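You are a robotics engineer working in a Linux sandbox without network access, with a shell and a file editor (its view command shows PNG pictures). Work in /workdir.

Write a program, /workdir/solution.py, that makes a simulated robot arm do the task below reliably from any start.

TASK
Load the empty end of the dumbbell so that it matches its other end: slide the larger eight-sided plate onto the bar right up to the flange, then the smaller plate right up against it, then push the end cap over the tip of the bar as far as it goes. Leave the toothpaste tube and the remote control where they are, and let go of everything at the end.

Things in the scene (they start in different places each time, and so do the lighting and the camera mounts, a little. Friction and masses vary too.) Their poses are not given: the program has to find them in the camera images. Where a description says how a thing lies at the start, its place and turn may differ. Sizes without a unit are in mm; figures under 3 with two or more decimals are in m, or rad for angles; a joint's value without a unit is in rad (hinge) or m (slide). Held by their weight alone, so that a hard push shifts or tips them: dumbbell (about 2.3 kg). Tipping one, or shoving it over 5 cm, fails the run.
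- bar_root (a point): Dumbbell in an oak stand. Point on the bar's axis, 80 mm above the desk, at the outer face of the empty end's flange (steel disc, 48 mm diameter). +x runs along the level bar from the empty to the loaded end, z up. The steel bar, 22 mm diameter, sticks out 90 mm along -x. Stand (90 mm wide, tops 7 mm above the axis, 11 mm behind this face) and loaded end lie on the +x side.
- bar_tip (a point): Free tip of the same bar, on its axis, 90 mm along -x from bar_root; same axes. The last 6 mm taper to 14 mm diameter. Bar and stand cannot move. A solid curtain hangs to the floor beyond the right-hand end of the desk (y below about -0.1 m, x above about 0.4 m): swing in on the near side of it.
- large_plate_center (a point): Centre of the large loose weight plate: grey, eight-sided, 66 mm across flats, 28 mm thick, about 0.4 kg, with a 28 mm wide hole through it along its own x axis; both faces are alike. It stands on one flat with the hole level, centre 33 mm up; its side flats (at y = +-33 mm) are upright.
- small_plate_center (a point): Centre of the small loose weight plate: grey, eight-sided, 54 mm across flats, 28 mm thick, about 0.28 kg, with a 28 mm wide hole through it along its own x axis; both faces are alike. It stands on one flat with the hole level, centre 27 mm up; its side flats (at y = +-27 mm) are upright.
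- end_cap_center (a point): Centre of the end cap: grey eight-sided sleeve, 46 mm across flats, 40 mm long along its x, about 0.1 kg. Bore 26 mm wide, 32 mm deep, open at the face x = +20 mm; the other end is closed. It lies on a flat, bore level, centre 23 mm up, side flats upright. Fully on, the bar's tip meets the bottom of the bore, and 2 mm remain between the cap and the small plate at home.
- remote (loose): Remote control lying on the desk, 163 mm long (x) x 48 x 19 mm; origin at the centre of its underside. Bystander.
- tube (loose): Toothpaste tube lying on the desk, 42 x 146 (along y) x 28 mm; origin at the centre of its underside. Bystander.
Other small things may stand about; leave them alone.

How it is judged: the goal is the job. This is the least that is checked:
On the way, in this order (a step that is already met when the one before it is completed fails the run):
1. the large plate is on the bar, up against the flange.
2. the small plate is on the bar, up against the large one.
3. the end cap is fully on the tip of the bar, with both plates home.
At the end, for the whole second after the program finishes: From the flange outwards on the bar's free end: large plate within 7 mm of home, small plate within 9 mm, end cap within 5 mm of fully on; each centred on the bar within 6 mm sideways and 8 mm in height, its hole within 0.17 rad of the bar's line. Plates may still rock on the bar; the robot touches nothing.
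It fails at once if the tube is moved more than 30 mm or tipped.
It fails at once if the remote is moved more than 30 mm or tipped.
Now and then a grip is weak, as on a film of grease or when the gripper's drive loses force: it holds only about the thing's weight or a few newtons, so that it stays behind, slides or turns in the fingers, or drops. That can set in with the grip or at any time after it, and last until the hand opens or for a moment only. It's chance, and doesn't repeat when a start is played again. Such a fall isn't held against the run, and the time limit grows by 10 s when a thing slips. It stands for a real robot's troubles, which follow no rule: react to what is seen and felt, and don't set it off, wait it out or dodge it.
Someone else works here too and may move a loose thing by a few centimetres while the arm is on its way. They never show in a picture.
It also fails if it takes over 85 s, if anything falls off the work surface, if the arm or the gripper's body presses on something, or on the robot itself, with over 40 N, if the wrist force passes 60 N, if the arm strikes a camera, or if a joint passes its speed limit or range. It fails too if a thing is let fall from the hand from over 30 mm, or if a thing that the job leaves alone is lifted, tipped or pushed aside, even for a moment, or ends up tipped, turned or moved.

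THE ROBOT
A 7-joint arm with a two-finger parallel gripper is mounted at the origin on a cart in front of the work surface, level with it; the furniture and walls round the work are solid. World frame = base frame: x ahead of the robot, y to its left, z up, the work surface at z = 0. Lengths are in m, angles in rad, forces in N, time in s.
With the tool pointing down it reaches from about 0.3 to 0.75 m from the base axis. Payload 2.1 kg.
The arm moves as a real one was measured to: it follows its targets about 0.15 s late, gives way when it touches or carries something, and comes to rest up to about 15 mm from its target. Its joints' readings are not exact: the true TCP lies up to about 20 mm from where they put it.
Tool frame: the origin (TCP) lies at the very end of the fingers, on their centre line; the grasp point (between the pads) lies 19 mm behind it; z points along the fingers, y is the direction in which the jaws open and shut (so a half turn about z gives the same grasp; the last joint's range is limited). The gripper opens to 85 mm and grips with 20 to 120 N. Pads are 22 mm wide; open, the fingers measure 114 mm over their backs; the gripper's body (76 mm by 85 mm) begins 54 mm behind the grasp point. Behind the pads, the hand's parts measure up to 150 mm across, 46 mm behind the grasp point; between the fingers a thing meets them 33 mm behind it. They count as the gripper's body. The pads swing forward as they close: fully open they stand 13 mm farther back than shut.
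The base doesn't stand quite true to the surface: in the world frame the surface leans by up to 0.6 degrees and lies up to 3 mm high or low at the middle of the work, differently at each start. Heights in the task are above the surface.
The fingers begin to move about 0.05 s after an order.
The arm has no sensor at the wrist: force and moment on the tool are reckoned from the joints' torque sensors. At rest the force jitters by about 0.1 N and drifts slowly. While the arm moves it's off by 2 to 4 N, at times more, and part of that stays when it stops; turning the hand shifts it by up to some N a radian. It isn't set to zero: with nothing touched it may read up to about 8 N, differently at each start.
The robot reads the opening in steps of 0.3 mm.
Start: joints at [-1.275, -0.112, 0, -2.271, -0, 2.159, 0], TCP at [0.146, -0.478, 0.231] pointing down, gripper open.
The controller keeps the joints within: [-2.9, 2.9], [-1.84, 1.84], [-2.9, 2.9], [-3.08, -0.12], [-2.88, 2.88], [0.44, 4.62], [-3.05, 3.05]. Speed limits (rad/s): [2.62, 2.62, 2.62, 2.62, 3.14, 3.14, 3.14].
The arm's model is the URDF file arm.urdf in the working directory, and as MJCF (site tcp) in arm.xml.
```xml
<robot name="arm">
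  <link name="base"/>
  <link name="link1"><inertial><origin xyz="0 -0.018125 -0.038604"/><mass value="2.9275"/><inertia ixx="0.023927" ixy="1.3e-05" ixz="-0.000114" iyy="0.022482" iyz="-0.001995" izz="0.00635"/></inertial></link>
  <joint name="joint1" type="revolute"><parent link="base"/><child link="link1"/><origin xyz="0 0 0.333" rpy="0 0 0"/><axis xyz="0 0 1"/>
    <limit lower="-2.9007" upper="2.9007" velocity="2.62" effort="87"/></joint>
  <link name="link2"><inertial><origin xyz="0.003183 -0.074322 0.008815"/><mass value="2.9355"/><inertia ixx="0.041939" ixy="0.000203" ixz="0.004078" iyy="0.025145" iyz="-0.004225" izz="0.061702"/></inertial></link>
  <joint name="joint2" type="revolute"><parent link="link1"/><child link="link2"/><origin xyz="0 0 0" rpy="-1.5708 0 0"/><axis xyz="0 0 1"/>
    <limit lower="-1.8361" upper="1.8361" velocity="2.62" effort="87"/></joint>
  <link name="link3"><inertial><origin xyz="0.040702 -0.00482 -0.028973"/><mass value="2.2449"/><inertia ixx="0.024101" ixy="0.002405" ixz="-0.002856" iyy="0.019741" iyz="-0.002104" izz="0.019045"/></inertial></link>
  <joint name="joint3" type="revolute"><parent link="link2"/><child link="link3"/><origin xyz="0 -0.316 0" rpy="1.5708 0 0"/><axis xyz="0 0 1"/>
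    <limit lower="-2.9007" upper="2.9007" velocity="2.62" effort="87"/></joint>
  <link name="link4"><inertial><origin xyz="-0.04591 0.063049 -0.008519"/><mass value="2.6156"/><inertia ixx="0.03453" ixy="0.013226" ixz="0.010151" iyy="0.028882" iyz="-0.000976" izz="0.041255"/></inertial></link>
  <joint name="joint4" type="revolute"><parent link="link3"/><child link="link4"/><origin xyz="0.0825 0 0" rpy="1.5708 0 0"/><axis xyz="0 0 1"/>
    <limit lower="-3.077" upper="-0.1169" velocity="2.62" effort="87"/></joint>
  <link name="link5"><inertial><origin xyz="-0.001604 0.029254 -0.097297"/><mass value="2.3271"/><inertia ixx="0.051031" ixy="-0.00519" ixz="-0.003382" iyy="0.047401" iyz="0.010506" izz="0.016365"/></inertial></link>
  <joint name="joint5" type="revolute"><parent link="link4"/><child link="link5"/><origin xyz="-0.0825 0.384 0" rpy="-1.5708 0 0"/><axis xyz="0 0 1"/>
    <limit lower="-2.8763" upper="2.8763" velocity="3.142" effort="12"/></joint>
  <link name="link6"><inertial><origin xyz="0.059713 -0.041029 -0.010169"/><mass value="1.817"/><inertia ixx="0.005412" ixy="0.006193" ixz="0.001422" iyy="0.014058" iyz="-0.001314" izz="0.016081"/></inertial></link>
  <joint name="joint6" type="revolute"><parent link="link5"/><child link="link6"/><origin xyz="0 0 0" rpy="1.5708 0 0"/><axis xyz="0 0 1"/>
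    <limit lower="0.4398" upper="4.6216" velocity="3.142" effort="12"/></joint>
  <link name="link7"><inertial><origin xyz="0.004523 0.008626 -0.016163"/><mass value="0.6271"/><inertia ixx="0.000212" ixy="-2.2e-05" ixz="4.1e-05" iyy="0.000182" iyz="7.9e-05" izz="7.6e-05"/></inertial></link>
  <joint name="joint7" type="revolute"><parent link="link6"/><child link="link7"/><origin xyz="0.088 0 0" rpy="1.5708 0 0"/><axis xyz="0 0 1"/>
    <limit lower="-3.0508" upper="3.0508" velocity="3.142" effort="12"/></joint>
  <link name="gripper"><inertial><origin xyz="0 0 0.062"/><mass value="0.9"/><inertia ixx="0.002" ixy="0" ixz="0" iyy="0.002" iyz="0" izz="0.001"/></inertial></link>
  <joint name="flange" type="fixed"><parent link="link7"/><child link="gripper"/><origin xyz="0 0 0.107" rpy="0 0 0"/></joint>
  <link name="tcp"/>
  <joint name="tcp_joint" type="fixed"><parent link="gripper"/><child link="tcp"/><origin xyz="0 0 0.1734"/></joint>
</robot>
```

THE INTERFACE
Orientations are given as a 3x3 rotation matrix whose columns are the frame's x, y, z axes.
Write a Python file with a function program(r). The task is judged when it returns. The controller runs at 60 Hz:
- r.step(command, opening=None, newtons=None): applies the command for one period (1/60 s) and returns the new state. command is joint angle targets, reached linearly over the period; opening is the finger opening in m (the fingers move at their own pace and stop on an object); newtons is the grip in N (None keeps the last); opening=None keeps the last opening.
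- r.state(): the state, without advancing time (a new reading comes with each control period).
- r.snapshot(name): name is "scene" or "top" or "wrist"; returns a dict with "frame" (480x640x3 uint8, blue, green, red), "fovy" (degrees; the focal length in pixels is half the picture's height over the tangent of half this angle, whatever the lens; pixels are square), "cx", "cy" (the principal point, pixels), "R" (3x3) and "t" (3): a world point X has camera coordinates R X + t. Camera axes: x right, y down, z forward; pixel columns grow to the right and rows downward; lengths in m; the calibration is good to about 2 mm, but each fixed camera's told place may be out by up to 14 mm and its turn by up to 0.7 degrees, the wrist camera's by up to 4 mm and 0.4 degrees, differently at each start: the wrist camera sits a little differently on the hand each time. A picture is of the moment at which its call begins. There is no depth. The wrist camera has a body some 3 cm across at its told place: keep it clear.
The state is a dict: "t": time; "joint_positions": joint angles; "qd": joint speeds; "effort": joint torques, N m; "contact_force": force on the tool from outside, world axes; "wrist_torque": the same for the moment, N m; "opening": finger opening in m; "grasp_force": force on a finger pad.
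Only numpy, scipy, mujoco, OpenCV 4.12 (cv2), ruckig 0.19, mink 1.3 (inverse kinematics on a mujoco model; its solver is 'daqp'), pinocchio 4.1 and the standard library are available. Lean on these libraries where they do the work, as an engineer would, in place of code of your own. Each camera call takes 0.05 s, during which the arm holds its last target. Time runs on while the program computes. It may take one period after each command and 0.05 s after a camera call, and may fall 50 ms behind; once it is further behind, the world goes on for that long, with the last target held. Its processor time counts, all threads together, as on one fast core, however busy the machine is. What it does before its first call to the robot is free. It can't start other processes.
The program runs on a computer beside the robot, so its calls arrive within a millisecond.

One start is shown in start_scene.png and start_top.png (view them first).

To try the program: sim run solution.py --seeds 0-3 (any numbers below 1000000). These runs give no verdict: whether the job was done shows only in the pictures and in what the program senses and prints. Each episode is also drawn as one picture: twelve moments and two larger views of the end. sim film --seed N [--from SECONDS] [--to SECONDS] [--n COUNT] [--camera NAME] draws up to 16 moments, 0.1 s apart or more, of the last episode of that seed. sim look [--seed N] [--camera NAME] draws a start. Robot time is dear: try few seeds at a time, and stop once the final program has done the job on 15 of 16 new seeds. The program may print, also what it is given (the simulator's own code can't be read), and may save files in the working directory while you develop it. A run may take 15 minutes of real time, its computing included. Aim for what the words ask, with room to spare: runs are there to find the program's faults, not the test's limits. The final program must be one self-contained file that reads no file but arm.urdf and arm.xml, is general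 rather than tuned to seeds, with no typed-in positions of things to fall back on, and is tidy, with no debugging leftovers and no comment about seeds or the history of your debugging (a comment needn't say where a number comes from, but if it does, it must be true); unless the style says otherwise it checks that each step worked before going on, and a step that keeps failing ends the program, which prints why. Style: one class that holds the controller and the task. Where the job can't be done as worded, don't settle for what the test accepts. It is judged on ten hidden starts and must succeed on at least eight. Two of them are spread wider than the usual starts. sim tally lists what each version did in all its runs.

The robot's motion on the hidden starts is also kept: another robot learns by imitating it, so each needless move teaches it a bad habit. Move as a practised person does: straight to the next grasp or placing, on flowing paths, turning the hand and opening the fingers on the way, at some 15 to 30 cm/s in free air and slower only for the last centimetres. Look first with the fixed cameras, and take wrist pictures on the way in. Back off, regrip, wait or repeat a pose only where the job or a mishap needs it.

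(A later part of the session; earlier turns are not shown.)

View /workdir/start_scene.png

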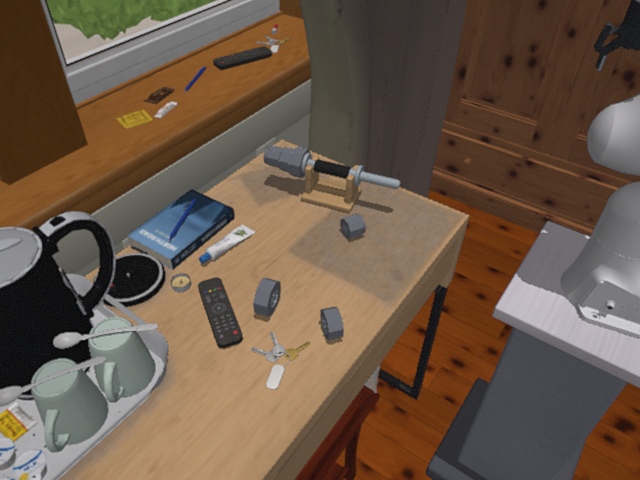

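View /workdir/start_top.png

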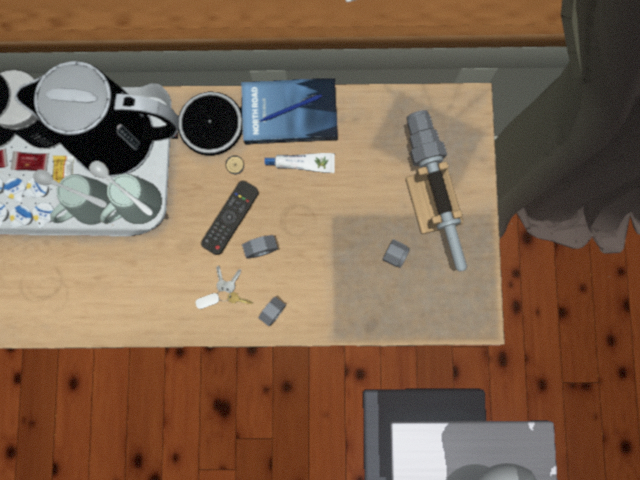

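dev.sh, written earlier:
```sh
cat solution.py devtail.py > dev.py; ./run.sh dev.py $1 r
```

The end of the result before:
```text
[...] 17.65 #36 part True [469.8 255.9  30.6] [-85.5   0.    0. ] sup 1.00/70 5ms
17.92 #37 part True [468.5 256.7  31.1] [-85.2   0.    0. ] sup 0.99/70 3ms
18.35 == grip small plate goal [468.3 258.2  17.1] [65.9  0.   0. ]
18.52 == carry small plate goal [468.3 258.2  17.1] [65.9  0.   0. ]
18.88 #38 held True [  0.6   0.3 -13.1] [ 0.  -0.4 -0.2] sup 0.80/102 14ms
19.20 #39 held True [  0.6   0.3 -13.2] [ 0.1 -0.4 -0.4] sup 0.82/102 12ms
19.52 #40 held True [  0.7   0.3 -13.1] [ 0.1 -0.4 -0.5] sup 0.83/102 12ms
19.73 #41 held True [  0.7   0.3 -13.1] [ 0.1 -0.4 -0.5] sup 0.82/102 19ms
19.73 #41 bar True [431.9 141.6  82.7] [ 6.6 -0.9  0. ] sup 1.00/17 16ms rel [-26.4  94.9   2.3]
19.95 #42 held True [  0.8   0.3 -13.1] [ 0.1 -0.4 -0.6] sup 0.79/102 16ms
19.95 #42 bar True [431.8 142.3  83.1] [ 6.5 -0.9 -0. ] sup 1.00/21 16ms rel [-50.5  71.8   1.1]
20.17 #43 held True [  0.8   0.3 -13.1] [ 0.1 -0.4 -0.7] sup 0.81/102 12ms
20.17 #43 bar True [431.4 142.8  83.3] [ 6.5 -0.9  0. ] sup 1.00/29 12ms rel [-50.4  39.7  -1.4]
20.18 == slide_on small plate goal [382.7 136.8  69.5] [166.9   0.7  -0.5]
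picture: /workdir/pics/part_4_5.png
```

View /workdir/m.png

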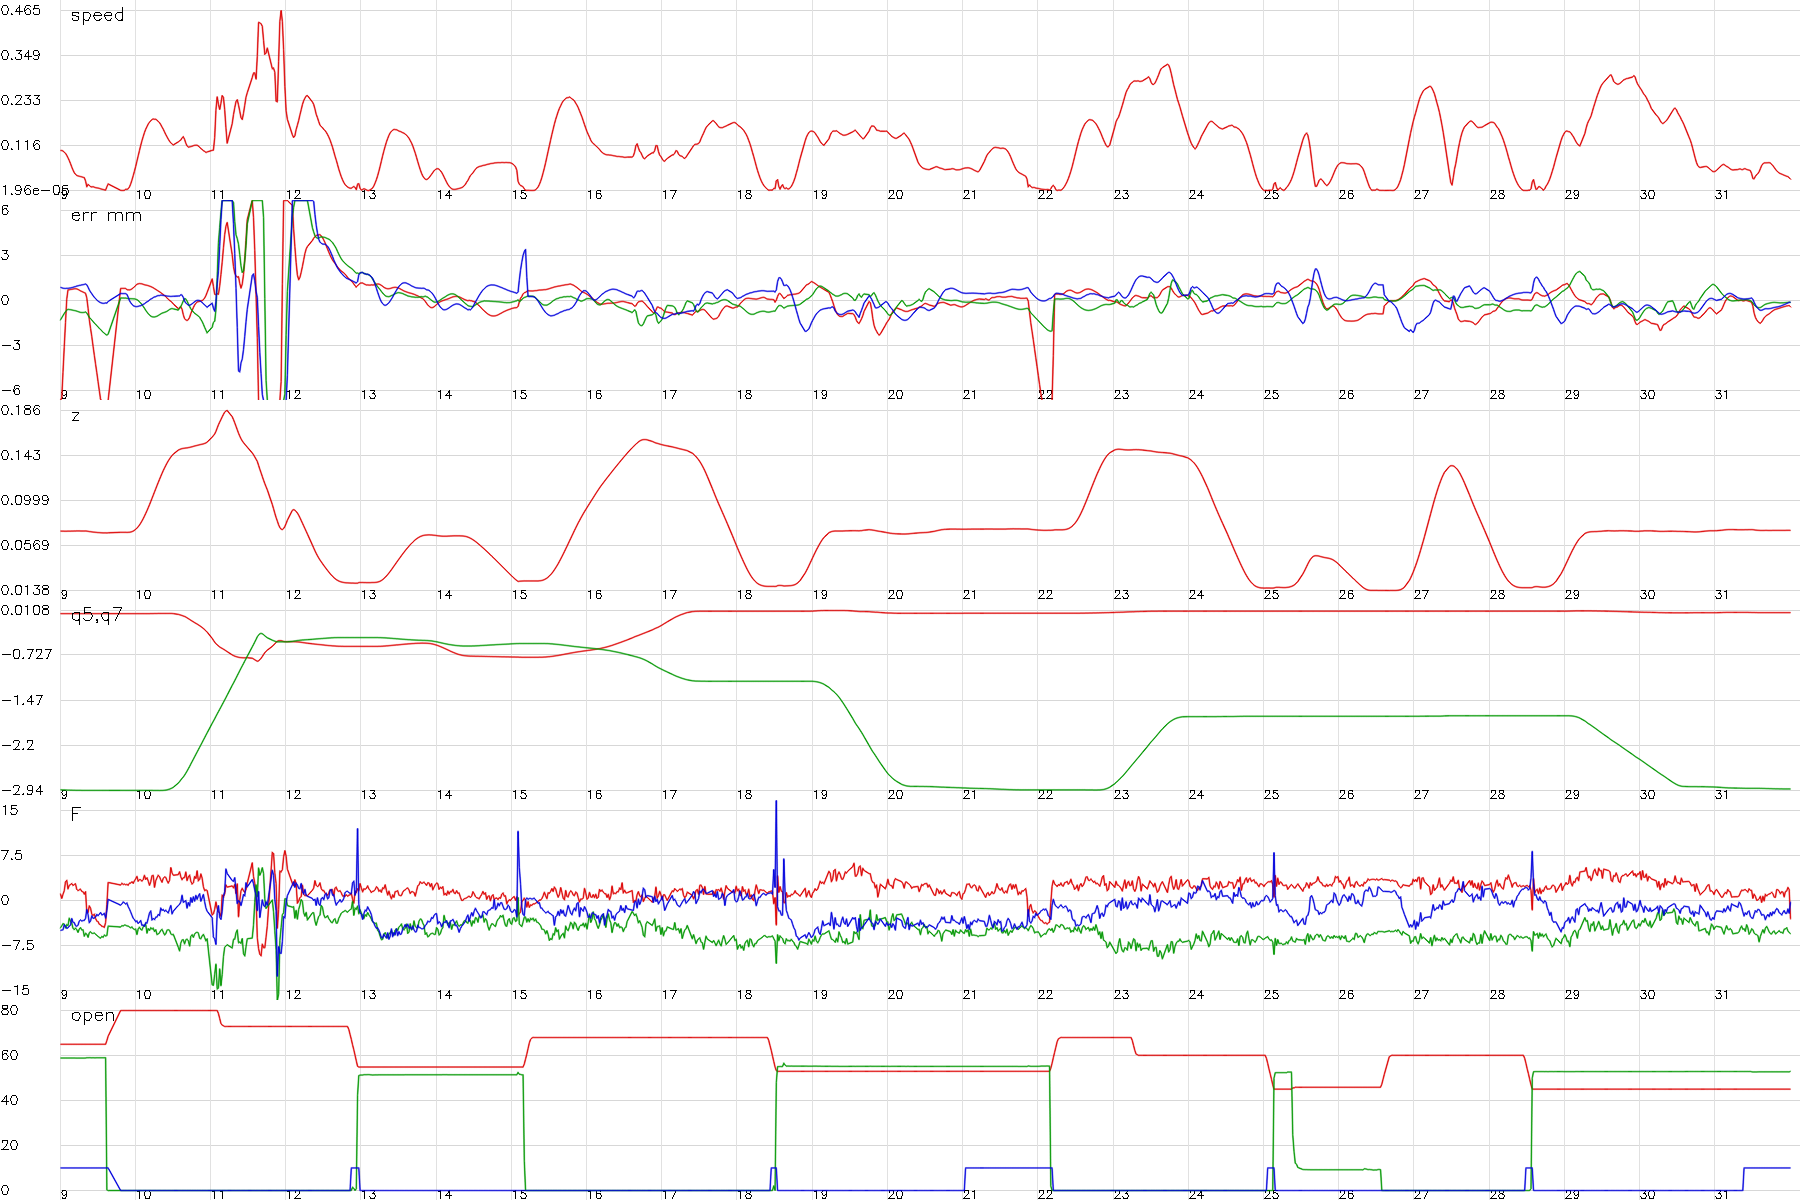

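```bash
cd /workdir && wc -l solution.py && sed -n 1,420p solution.py
```

```bash
cd /workdir && sed -n 420,800p solution.py
```

```bash
cd /workdir && sed -n 800,1250p solution.py; cat dev.sh devtail.py ed.py show.py
```

```text
1388 solution.py
"""Load a dumbbell's empty end: large plate, small plate, end cap.

The fixed cameras find everything roughly. Each part is then gripped from above by its side flats,
with the wrist camera on the side that goes onto the bar first, so that the part and the bar are
measured in the same pictures and the errors of the arm and of the camera's mount cancel.

A part's frame has x along its hole, pointing the way it goes onto the bar, and z up. The bar's
frame lies at its tip. A hand pose is (x, y, z, twist, roll, pitch) of the TCP; twist is the hand's
heading less the TCP's azimuth, so it is nearly the opposite of the last joint's angle.
"""
import itertools
from collections import deque
from types import SimpleNamespace

import cv2
import mink
import mujoco
import numpy as np
import ruckig
from scipy.spatial.transform import Rotation

DT = 1 / 60
UP = np.array([0.0, 0.0, 1.0])

# Response of the arm to its targets: joint springs, a spring at the flange, friction and delay.
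JOINT_STIFFNESS = np.diag([40.0, 30, 50, 25, 35, 25, 10])
JOINT_DAMPING = np.diag([4.6, 6.7, 5.0, 5.1, 2.8, 1.6, 1.0])
FLANGE_STIFFNESS = np.diag([750.0] * 3 + [15.0] * 3)
FLANGE_DAMPING = np.diag([35.0] * 3 + [2.0] * 3)
FRICTION = np.array([0.71, 1.0, 0.65, 0.86, 0.74, 0.87, 0.44])
DELAY = 0.09
JOINT_LOW = np.array([-2.8, -1.75, -2.8, -3.03, -2.8, 0.5, -2.99])
JOINT_HIGH = np.array([2.8, 1.75, 2.8, -0.2, 2.8, 4.5, 2.99])
JOINT_SPEED = (1.9, 1.9, 1.9, 1.9, 2.2, 2.2, 2.4)
WRIST_REACH = 2.95          # how far the last joint is planned to turn either way

TRAVEL_SPEED = 0.28
HOVER = 0.14                # fingertip height that clears the dumbbell
SWING_POINT = np.array([0.31, -0.02, 0.22])   # on the near side of the curtain
GRIP_DEPTH = 0.014          # a held part's centre lies this far behind the TCP
GRIP_FORCE = 50.0
FINGER_ROOM = 0.014         # the jaws open this much wider than the part
PUSH_FORCE = 4.5            # well below what shifts the dumbbell
HOME_TOLERANCE = 0.0035
PICK_TILT = np.radians(50)  # lean of the hand for a part that lies on its face
ATTEMPTS = 5
# (yaw, roll, pitch) of a grasp against the part, most upright first. A plate gripped with yaw, or
# any part gripped with pitch, has to be stood on a free spot and gripped again.
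LEANS = sorted(itertools.product((0, -0.25, 0.25), (0, -0.12, 0.12, -0.24, 0.24), (0, -0.5, 0.5, -0.7, 0.7, -0.9, 0.9)),
               key=lambda lean: 2 * abs(lean[0]) + abs(lean[1]) + 2 * abs(lean[2]))

BAR_HEIGHT, BAR_LENGTH = 0.080, 0.090
# The dumbbell in the bar's frame: cylinders (from x, to x, radius), stand (from x, to x, half width, top).
DUMBBELL = ((0.0, 0.09, 0.011), (0.09, 0.098, 0.024), (0.098, 0.23, 0.016), (0.23, 0.26, 0.036), (0.26, 0.33, 0.029))
STAND = ((0.095, 0.225, 0.046, -0.065), (0.10, 0.22, 0.031, 0.007))


# ---------------------------------------------------------------- geometry

def turn(axes, *angles):
    """Rotation matrix from angles about the named moving axes."""
    return Rotation.from_euler(axes.upper(), angles if len(angles) > 1 else angles[0]).as_matrix()


def pose(p, R=np.eye(3)):
    T = np.eye(4)
    T[:3, :3], T[:3, 3] = R, p
    return T


def apply(T, points):
    return points @ T[:3, :3].T + T[:3, 3]


def heading(T):
    """Heading of a frame's x axis, taken from its y axis so that it also serves when x points up."""
    return np.arctan2(-T[0, 1], T[1, 1])


def wrap(angle, period=2 * np.pi):
    return (angle + period / 2) % period - period / 2


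def spread(*deviations):
    return np.diag(np.square(deviations))


def azimuth(p):
    return np.arctan2(p[1], p[0])


def hand_matrix(hand):
    return pose(hand[:3], turn("zxy", hand[3] + azimuth(hand), np.pi + hand[4], hand[5]))


def hand_vector(T, near_twist):
    yaw, roll, pitch = Rotation.from_matrix(T[:3, :3] @ turn("x", np.pi)).as_euler("ZXY")
    return np.r_[T[:3, 3], near_twist + wrap(yaw - azimuth(T[:3, 3]) - near_twist), roll, -pitch]


def shifted(hand, shift):
    """The hand pose moved without turning."""
    T = hand_matrix(hand)
    return hand_vector(pose(T[:3, 3] + shift, T[:3, :3]), hand[3])


def backed_off(hand, distance):
    return shifted(hand, -distance * hand_matrix(hand)[:3, 2])


def in_range(hand):
    """The hand pose with no more twist than the last joint allows."""
    return np.r_[hand[:3], np.clip(hand[3], -WRIST_REACH, WRIST_REACH), hand[4:]]


def is_steep(part):
    return abs(part.held[2, 0]) > 0.3


def is_askew(part):
    """Whether the part sits too crookedly in the fingers to be pushed home."""
    return is_steep(part) or abs(part.held[1, 0]) > (0.35 if part.is_cap else 0.15)


def squared(held, yaw=True):
    """A pose in the tool frame without its roll about the hole, and without its yaw unless `yaw`."""
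    x, y, z = held[:3, 0]
    return pose(held[:3, 3], turn("yz", np.arctan2(-z, x), np.arcsin(y) if yaw else 0.0))


def circle(x, radius, sides=24):
    a = (np.arange(sides) + 0.5) * 2 * np.pi / sides
    return np.c_[np.full(sides, x), radius * np.cos(a), radius * np.sin(a)]


def prism(x0, x1, width, bevel=0.0007):
    """Eight-sided prism along x, `width` across flats, with bevelled ends."""
    rings = ((x0, bevel), (x0 + bevel, 0), (x1 - bevel, 0), (x1, bevel))
    return np.vstack([circle(x, (width / 2 - b) / np.cos(np.pi / 8), 8) for x, b in rings])


def box(xs, ys, zs):
    return np.array(list(itertools.product(xs, ys, zs)))


def distance(a, b):
    """Signed distance from a body, given the signed distances past two of its bounds."""
    return np.hypot(np.maximum(a, 0), np.maximum(b, 0)) + np.minimum(np.maximum(a, b), 0)


# Shapes are lists of convex pieces.
BAR = [np.vstack([circle(0, 0.007), circle(0.006, 0.011), circle(BAR_LENGTH + 0.025, 0.011)]),
       np.vstack([circle(BAR_LENGTH + x, radius) for x, radius in
                  ((0, 0.0235), (0.0005, 0.024), (0.0075, 0.024), (0.008, 0.0235))])]
BAR_END = [np.vstack([circle(0, 0.007), circle(0.006, 0.011), circle(0.04, 0.011)])]
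CAP = [prism(-0.012, 0.020, 0.046), np.vstack([circle(-0.020, 0.022), circle(-0.012, 0.0225)])]
CAP_EITHER_WAY = [prism(-0.020, 0.020, 0.045, 0.001)]
HALF_TURN = pose([0, 0, 0], turn("z", np.pi))


def make_part(name, width, length, weight, home, grip_x, shape=None):
    """`home` is where its centre belongs along the bar, `grip_x` where along its hole it is gripped."""
    return SimpleNamespace(
        name=name, width=width, length=length, weight=weight, home=home, is_cap=shape is not None,
        shape=shape or [prism(-length / 2, length / 2, width)],
        grip=pose([grip_x, 0, -GRIP_DEPTH], turn("y", np.pi)),
        T=None,                             # pose in the world
        held=None, gripped=[],              # pose in the tool frame: now; as gripped and as first seen
        place="standing",                   # or "lying" (on a face), "hand", "bar", "lost"
        grasp=None,                         # the chosen hand pose, in the part's frame
        measured=False, evidence=0.0)       # seen from the wrist; certainty of the cap's direction


# ---------------------------------------------------------------- pictures

def make_view(shot, T=None):
    """A picture prepared for measuring. T maps the working frame to the camera's."""
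    image = shot["frame"].astype(np.float32)
    blue, _, red = cv2.split(cv2.GaussianBlur(image, (3, 3), 0.7))
    warmth = (red - blue) / (red + blue + 10)
    return SimpleNamespace(
        image=image, warmth=warmth, grey=np.clip((0.075 - warmth) / 0.045, -1, 1),
        hidden=np.zeros(image.shape[:2], np.uint8),
        T=pose(shot["t"], shot["R"]) if T is None else T,
        f=image.shape[0] / 2 / np.tan(np.radians(shot["fovy"]) / 2),
        centre=np.array([shot["cx"], shot["cy"]]))


def reframed(view, T):
    """The same picture, with the frame at pose T as the working frame."""
    return SimpleNamespace(**{**vars(view), "T": view.T @ T, "hidden": view.hidden.copy()})


def project(view, points):
    c = apply(view.T, points)
    return view.f * c[..., :2] / np.maximum(c[..., 2:], 0.01) + view.centre


def unproject(view, pixel, height):
    camera = np.linalg.inv(view.T)
    ray = camera[:3, :3] @ np.r_[(pixel - view.centre) / view.f, 1]
    return camera[:3, 3] + ray * (height - camera[2, 3]) / ray[2]


def sample(image, pixels, outside=0):
    return cv2.remap(image, pixels.astype(np.float32), None, cv2.INTER_LINEAR,
                     borderMode=cv2.BORDER_CONSTANT, borderValue=outside)


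def paint(mask, pixels):
    corners = (np.clip(pixels, -2000, 2000) * 16).astype(np.int32)
    cv2.fillConvexPoly(mask, cv2.convexHull(corners), 1, shift=4)


def hide(view, shape, T, scale=1.08):
    """A copy of the view in which the shape's surroundings are marked as hidden."""
    view = reframed(view, np.eye(4))
    for piece in shape:
        middle = piece.mean(0)
        paint(view.hidden, project(view, apply(T, middle + (piece - middle) * scale)))
    return view


def in_sight(view, point):
    return not sample(view.hidden, project(view, point)[None, None], 1).any()


def outline(view, shape, T, count=70):
    """Points along the outline of a shape, and their outward normals in the picture."""
    hulls = []
    for piece in shape:
        corners = apply(T, piece)
        pixels = project(view, corners)
        order = cv2.convexHull(pixels.astype(np.float32), returnPoints=False)[:, 0]
        hulls.append((corners[order], pixels[order]))
    edges = [np.roll(pixels, -1, 0) - pixels for _, pixels in hulls]
    lengths = [np.linalg.norm(e, axis=1) + 1e-9 for e in edges]
    outward = [e[:, ::-1] * [1, -1] / n[:, None] for e, n in zip(edges, lengths)]
    spacing = sum(n.sum() for n in lengths) / count
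    points, normals = [], []
    for i, (corners, _) in enumerate(hulls):
        ends = np.cumsum(lengths[i])
        along = np.arange(spacing / 2, ends[-1], spacing)
        k = np.searchsorted(ends, along)
        share = ((ends[k] - along) / lengths[i][k])[:, None]
        found = corners[k] * share + corners[(k + 1) % len(corners)] * (1 - share)
        keep = np.ones(len(k), bool)
        for j, (_, other) in enumerate(hulls):
            if j != i:
                keep &= ((project(view, found)[:, None] - other) * outward[j]).sum(2).max(1) > 0.5
        points.append(found[keep])
        normals.append(outward[i][k][keep])
    return np.vstack(points), np.vstack(normals)


def rim(view, T):
    """Points round the bright rim of a plate's hole, and their outward normals in the picture."""
    points = apply(T, circle(0.0146, 0.0175, 36))
    pixels = project(view, points)
    normals = (np.roll(pixels, -1, 0) - np.roll(pixels, 1, 0))[:, ::-1] * [1, -1]
    normals *= np.sign(((pixels - pixels.mean(0)) * normals).sum(1))[:, None]
    return points, normals / (np.linalg.norm(normals, axis=1, keepdims=True) + 1e-9)


def find_edges(view, points, normals, reach, bright):
    """Pixels from each point along its normal to an edge; which points are in sight; which found one.

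    An edge is a step from grey to the warm colour of wood, or from bright to dark if `bright`.
    """
    steps = np.arange(-reach - 3, reach + 4)
    pixels = project(view, points)[:, None] + steps[:, None] * normals[:, None]
    hidden = sample(view.hidden, pixels, 1) > 0
    visible = ~(hidden[:, reach] | hidden[:, reach + 6])
    colour = sample(view.image, pixels)
    if bright:
        level = -0.4 * np.log(colour.sum(2) + 30)
    else:
        level = np.minimum(sample(view.warmth, pixels, -1), 0.2)
    rise = (level[:, 5:-1] + level[:, 4:-2] - level[:, 2:-4] - level[:, 1:-5]) / 2
    rise[hidden[:, 1:-5] | hidden[:, 5:-1]] = 0
    k = np.argmax(rise * (1 - 0.3 * np.abs(steps[3:-3]) / reach), 1)
    rows = np.arange(len(k))
    near = colour[rows[:, None], k[:, None] + np.arange(1, 6)]
    if bright:
        near = -near.sum(2)
    else:  # only the change of hue, which a shadow beside the edge does not make
        total = near.sum(2, keepdims=True) + 1e-3
        near = (near - near[:, :1] * total / total[:, :1]) @ [-1, 0, 1]
    share = np.clip((near - near[:, :1]) / np.maximum(near[:, 4:] - near[:, :1], 1e-3), 0, 1)
    return steps[k + 3] + 1.5 - share[:, 1:4].sum(1), visible, visible & (rise[rows, k] > 0.045)


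def fit(view, features, start, covariance, reaches=(9, 4, 3)):
    """Fit a pose to the picture's edges, given a prior on its shift and turn in the working frame.

    `features(T)` lists (points, normals, bright). The result holds the pose, its covariance, how
    many points are in sight, and the share of those that lie on an edge.
    """
    prior, T, change = np.linalg.inv(covariance), start, np.zeros(6)
    for reach in reaches:
        rows, gaps, seen = [np.zeros((0, 6))], [np.zeros(0)], 0
        for points, normals, bright in features(T):
            if not len(points):
                continue
            distance, visible, found = find_edges(view, points, normals, reach, bright)
            c = apply(view.T, points)
            depth = np.maximum(c[:, 2:], 0.01)
            slope = np.c_[normals, -(normals * c[:, :2] / depth).sum(1)] * view.f / depth @ view.T[:3, :3]
            rows.append(np.c_[slope, np.cross(points - T[:3, 3], slope)][found])
            gaps.append(distance[found])
            seen += visible.sum()
        J = np.vstack(rows)
        gap = np.concatenate(gaps) + J @ change
        for scale in (reach, reach / 2, reach / 3, reach / 3):
            weight = 0.5 / (1 + ((gap - J @ change) / scale) ** 2) ** 2
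            information = prior + J.T @ (J * weight[:, None])
            change = np.linalg.solve(information, J.T @ (gap * weight))
        T = pose(start[:3, 3] + change[:3], Rotation.from_rotvec(change[3:]).as_matrix() @ start[:3, :3])
    return SimpleNamespace(T=T, covariance=np.linalg.inv(information), seen=seen,
                           support=(np.abs(gap - J @ change) < 1.0).sum() / max(seen, 1))


def fit_outline(view, shape, start, covariance, reaches=(9, 4, 3)):
    return fit(view, lambda T: [(*outline(view, shape, T), False)], start, covariance, reaches)


def search(view, shape, poses, radius):
    """Best match of a grey shape within `radius` of the given poses: (score up to 1, pose)."""
    scale = view.f / max(apply(view.T, poses[0][:3, 3])[2], 0.05)
    shrink = max(1, round(0.002 * scale))
    band, reach = max(2, round(0.005 * scale / shrink)), int(radius * scale / shrink) + 1
    outlines = [[project(view, apply(T, piece)) for piece in shape] for T in poses]
    everything = np.vstack([piece for pieces in outlines for piece in pieces])
    corner = np.floor(everything.min(0)) - (band + 1) * shrink
    size = np.ceil((everything.max(0) - corner) / shrink).astype(int) + band + 2
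    best = (0.0, poses[0])
    if size.max() > 300:
        return best
    grid = np.stack(np.meshgrid(*map(np.arange, size + 2 * reach)), -1) * shrink + corner - reach * shrink
    window = sample(view.grey, grid) * (1 - sample(view.hidden, grid, 1))
    for T, pieces in zip(poses, outlines):
        inside = np.zeros(size[::-1], np.float32)
        for piece in pieces:
            paint(inside, (piece - corner) / shrink)
        inside = (cv2.blur(inside, (3, 3)) > 0.7).astype(np.float32)
        around = cv2.dilate(inside, np.ones((2 * band + 1,) * 2)) - inside
        template = (inside / max(inside.sum(), 1) - around / max(around.sum(), 1)) / 2
        _, score, _, at = cv2.minMaxLoc(cv2.matchTemplate(window, template, cv2.TM_CCORR))
        if score > best[0]:
            pixel = project(view, T[:3, 3]) + (np.array(at) - reach) * shrink
            best = (score, pose(unproject(view, pixel, T[2, 3]), T[:3, :3]))
    return best


def resting_height(part, place):
    return (part.width if place == "standing" else part.length) / 2


def resting_pose(p, yaw, place):
    return pose(p, turn("zy", yaw, 0.0 if place == "standing" else -np.pi / 2))


def resting_poses(p, place):
    """The distinct ways in which a part can be turned when it rests at p."""
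    return [resting_pose(p, yaw, place) for yaw in np.arange(12 if place == "standing" else 3) * np.pi / 12]


def resting_shape(part, place):
    return CAP_EITHER_WAY if part.is_cap and place == "lying" else part.shape


def match_spot(view, part, place, pixel, desk, radius):
    """How well the part, resting near a pixel, explains the picture (up to 2), and its pose there."""
    shape, height = resting_shape(part, place), desk + resting_height(part, place)
    score, T = search(view, shape, resting_poses(unproject(view, pixel, height), place), radius)
    if radius > 0.03:  # the outline changes across the picture
        score, T = search(view, shape, resting_poses(T[:3, 3], place), 0.012)
    if score < 0.5:
        return score, T
    seen = fit_outline(view, shape, T, spread(0.01, 0.01, 1e-3, 1e-4, 1e-4, 0.2), (4, 3))
    return score + seen.support, seen.T


def seam_evidence(view, T):
    """Positive if the groove round the cap's closed end shows on the -x side of T, negative if on +x."""
    camera = np.linalg.inv(view.T @ T)[:3, 3]
    ring = circle(0, 0.0228, 32)
    ring = ring[ring[:, 1:] @ camera[1:] > 0.6 * 0.0228 * np.linalg.norm(camera[1:])]
    evidence = 0.0
    for end in (-1, 1):
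        pixels = project(view, apply(T, ring[:, None] + end * np.linspace(0.008, 0.016, 17)[:, None] * [1, 0, 0]))
        if sample(view.hidden, pixels, 1).any():
            return 0.0
        level = np.log(sample(view.image, pixels).sum(2) + 30)
        profile = (level - level.mean(1, keepdims=True)).mean(0)
        flanks = np.minimum(np.maximum.accumulate(profile), np.maximum.accumulate(profile[::-1])[::-1])
        evidence -= end * ((flanks - profile).max() + 0.2 * np.median(np.ptp(level[:, 2:-4], axis=1)))
    return evidence


def bar_edges(view, shape, T):
    """Outline of the bar's free end as far as the flange, with whatever else `shape` includes."""
    points, normals = outline(view, shape, T, 110)
    keep = (points - T[:3, 3]) @ T[:3, 0] < BAR_LENGTH + 0.009
    return [(points[keep], normals[keep], False)]


def find_dumbbell(view):
    """Pose of the bar's tip in an overhead view, from the dumbbell's plan at the bar's height."""
    cell, size, half, middle = 0.004, 240, 48, 0.16
    grid = np.stack(np.meshgrid(np.arange(size), np.arange(size)), -1) * cell + [0.15, -0.35]
    pixels = project(view, np.dstack([grid, np.full((size, size), BAR_HEIGHT)]))
    grey = sample(cv2.blur(view.grey, (2, 2)), pixels)
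    dark = np.clip((150 - sample(view.image, pixels).sum(2)) / 40, -1, 1)
    local = np.stack(np.meshgrid(*[np.arange(-half, half + 1) * cell] * 2), -1)
    best = (0.5, None)
    for yaw in np.arange(-1.2, 1.21, 0.08):
        x, y = np.moveaxis(local @ turn("z", yaw)[:2, :2], -1, 0)
        x, y = x + middle, np.abs(y)
        steel = (x > 0) & (x < 0.1) & (y < 0.010) | (x > 0.235) & (x < 0.325) & (y < 0.022)
```

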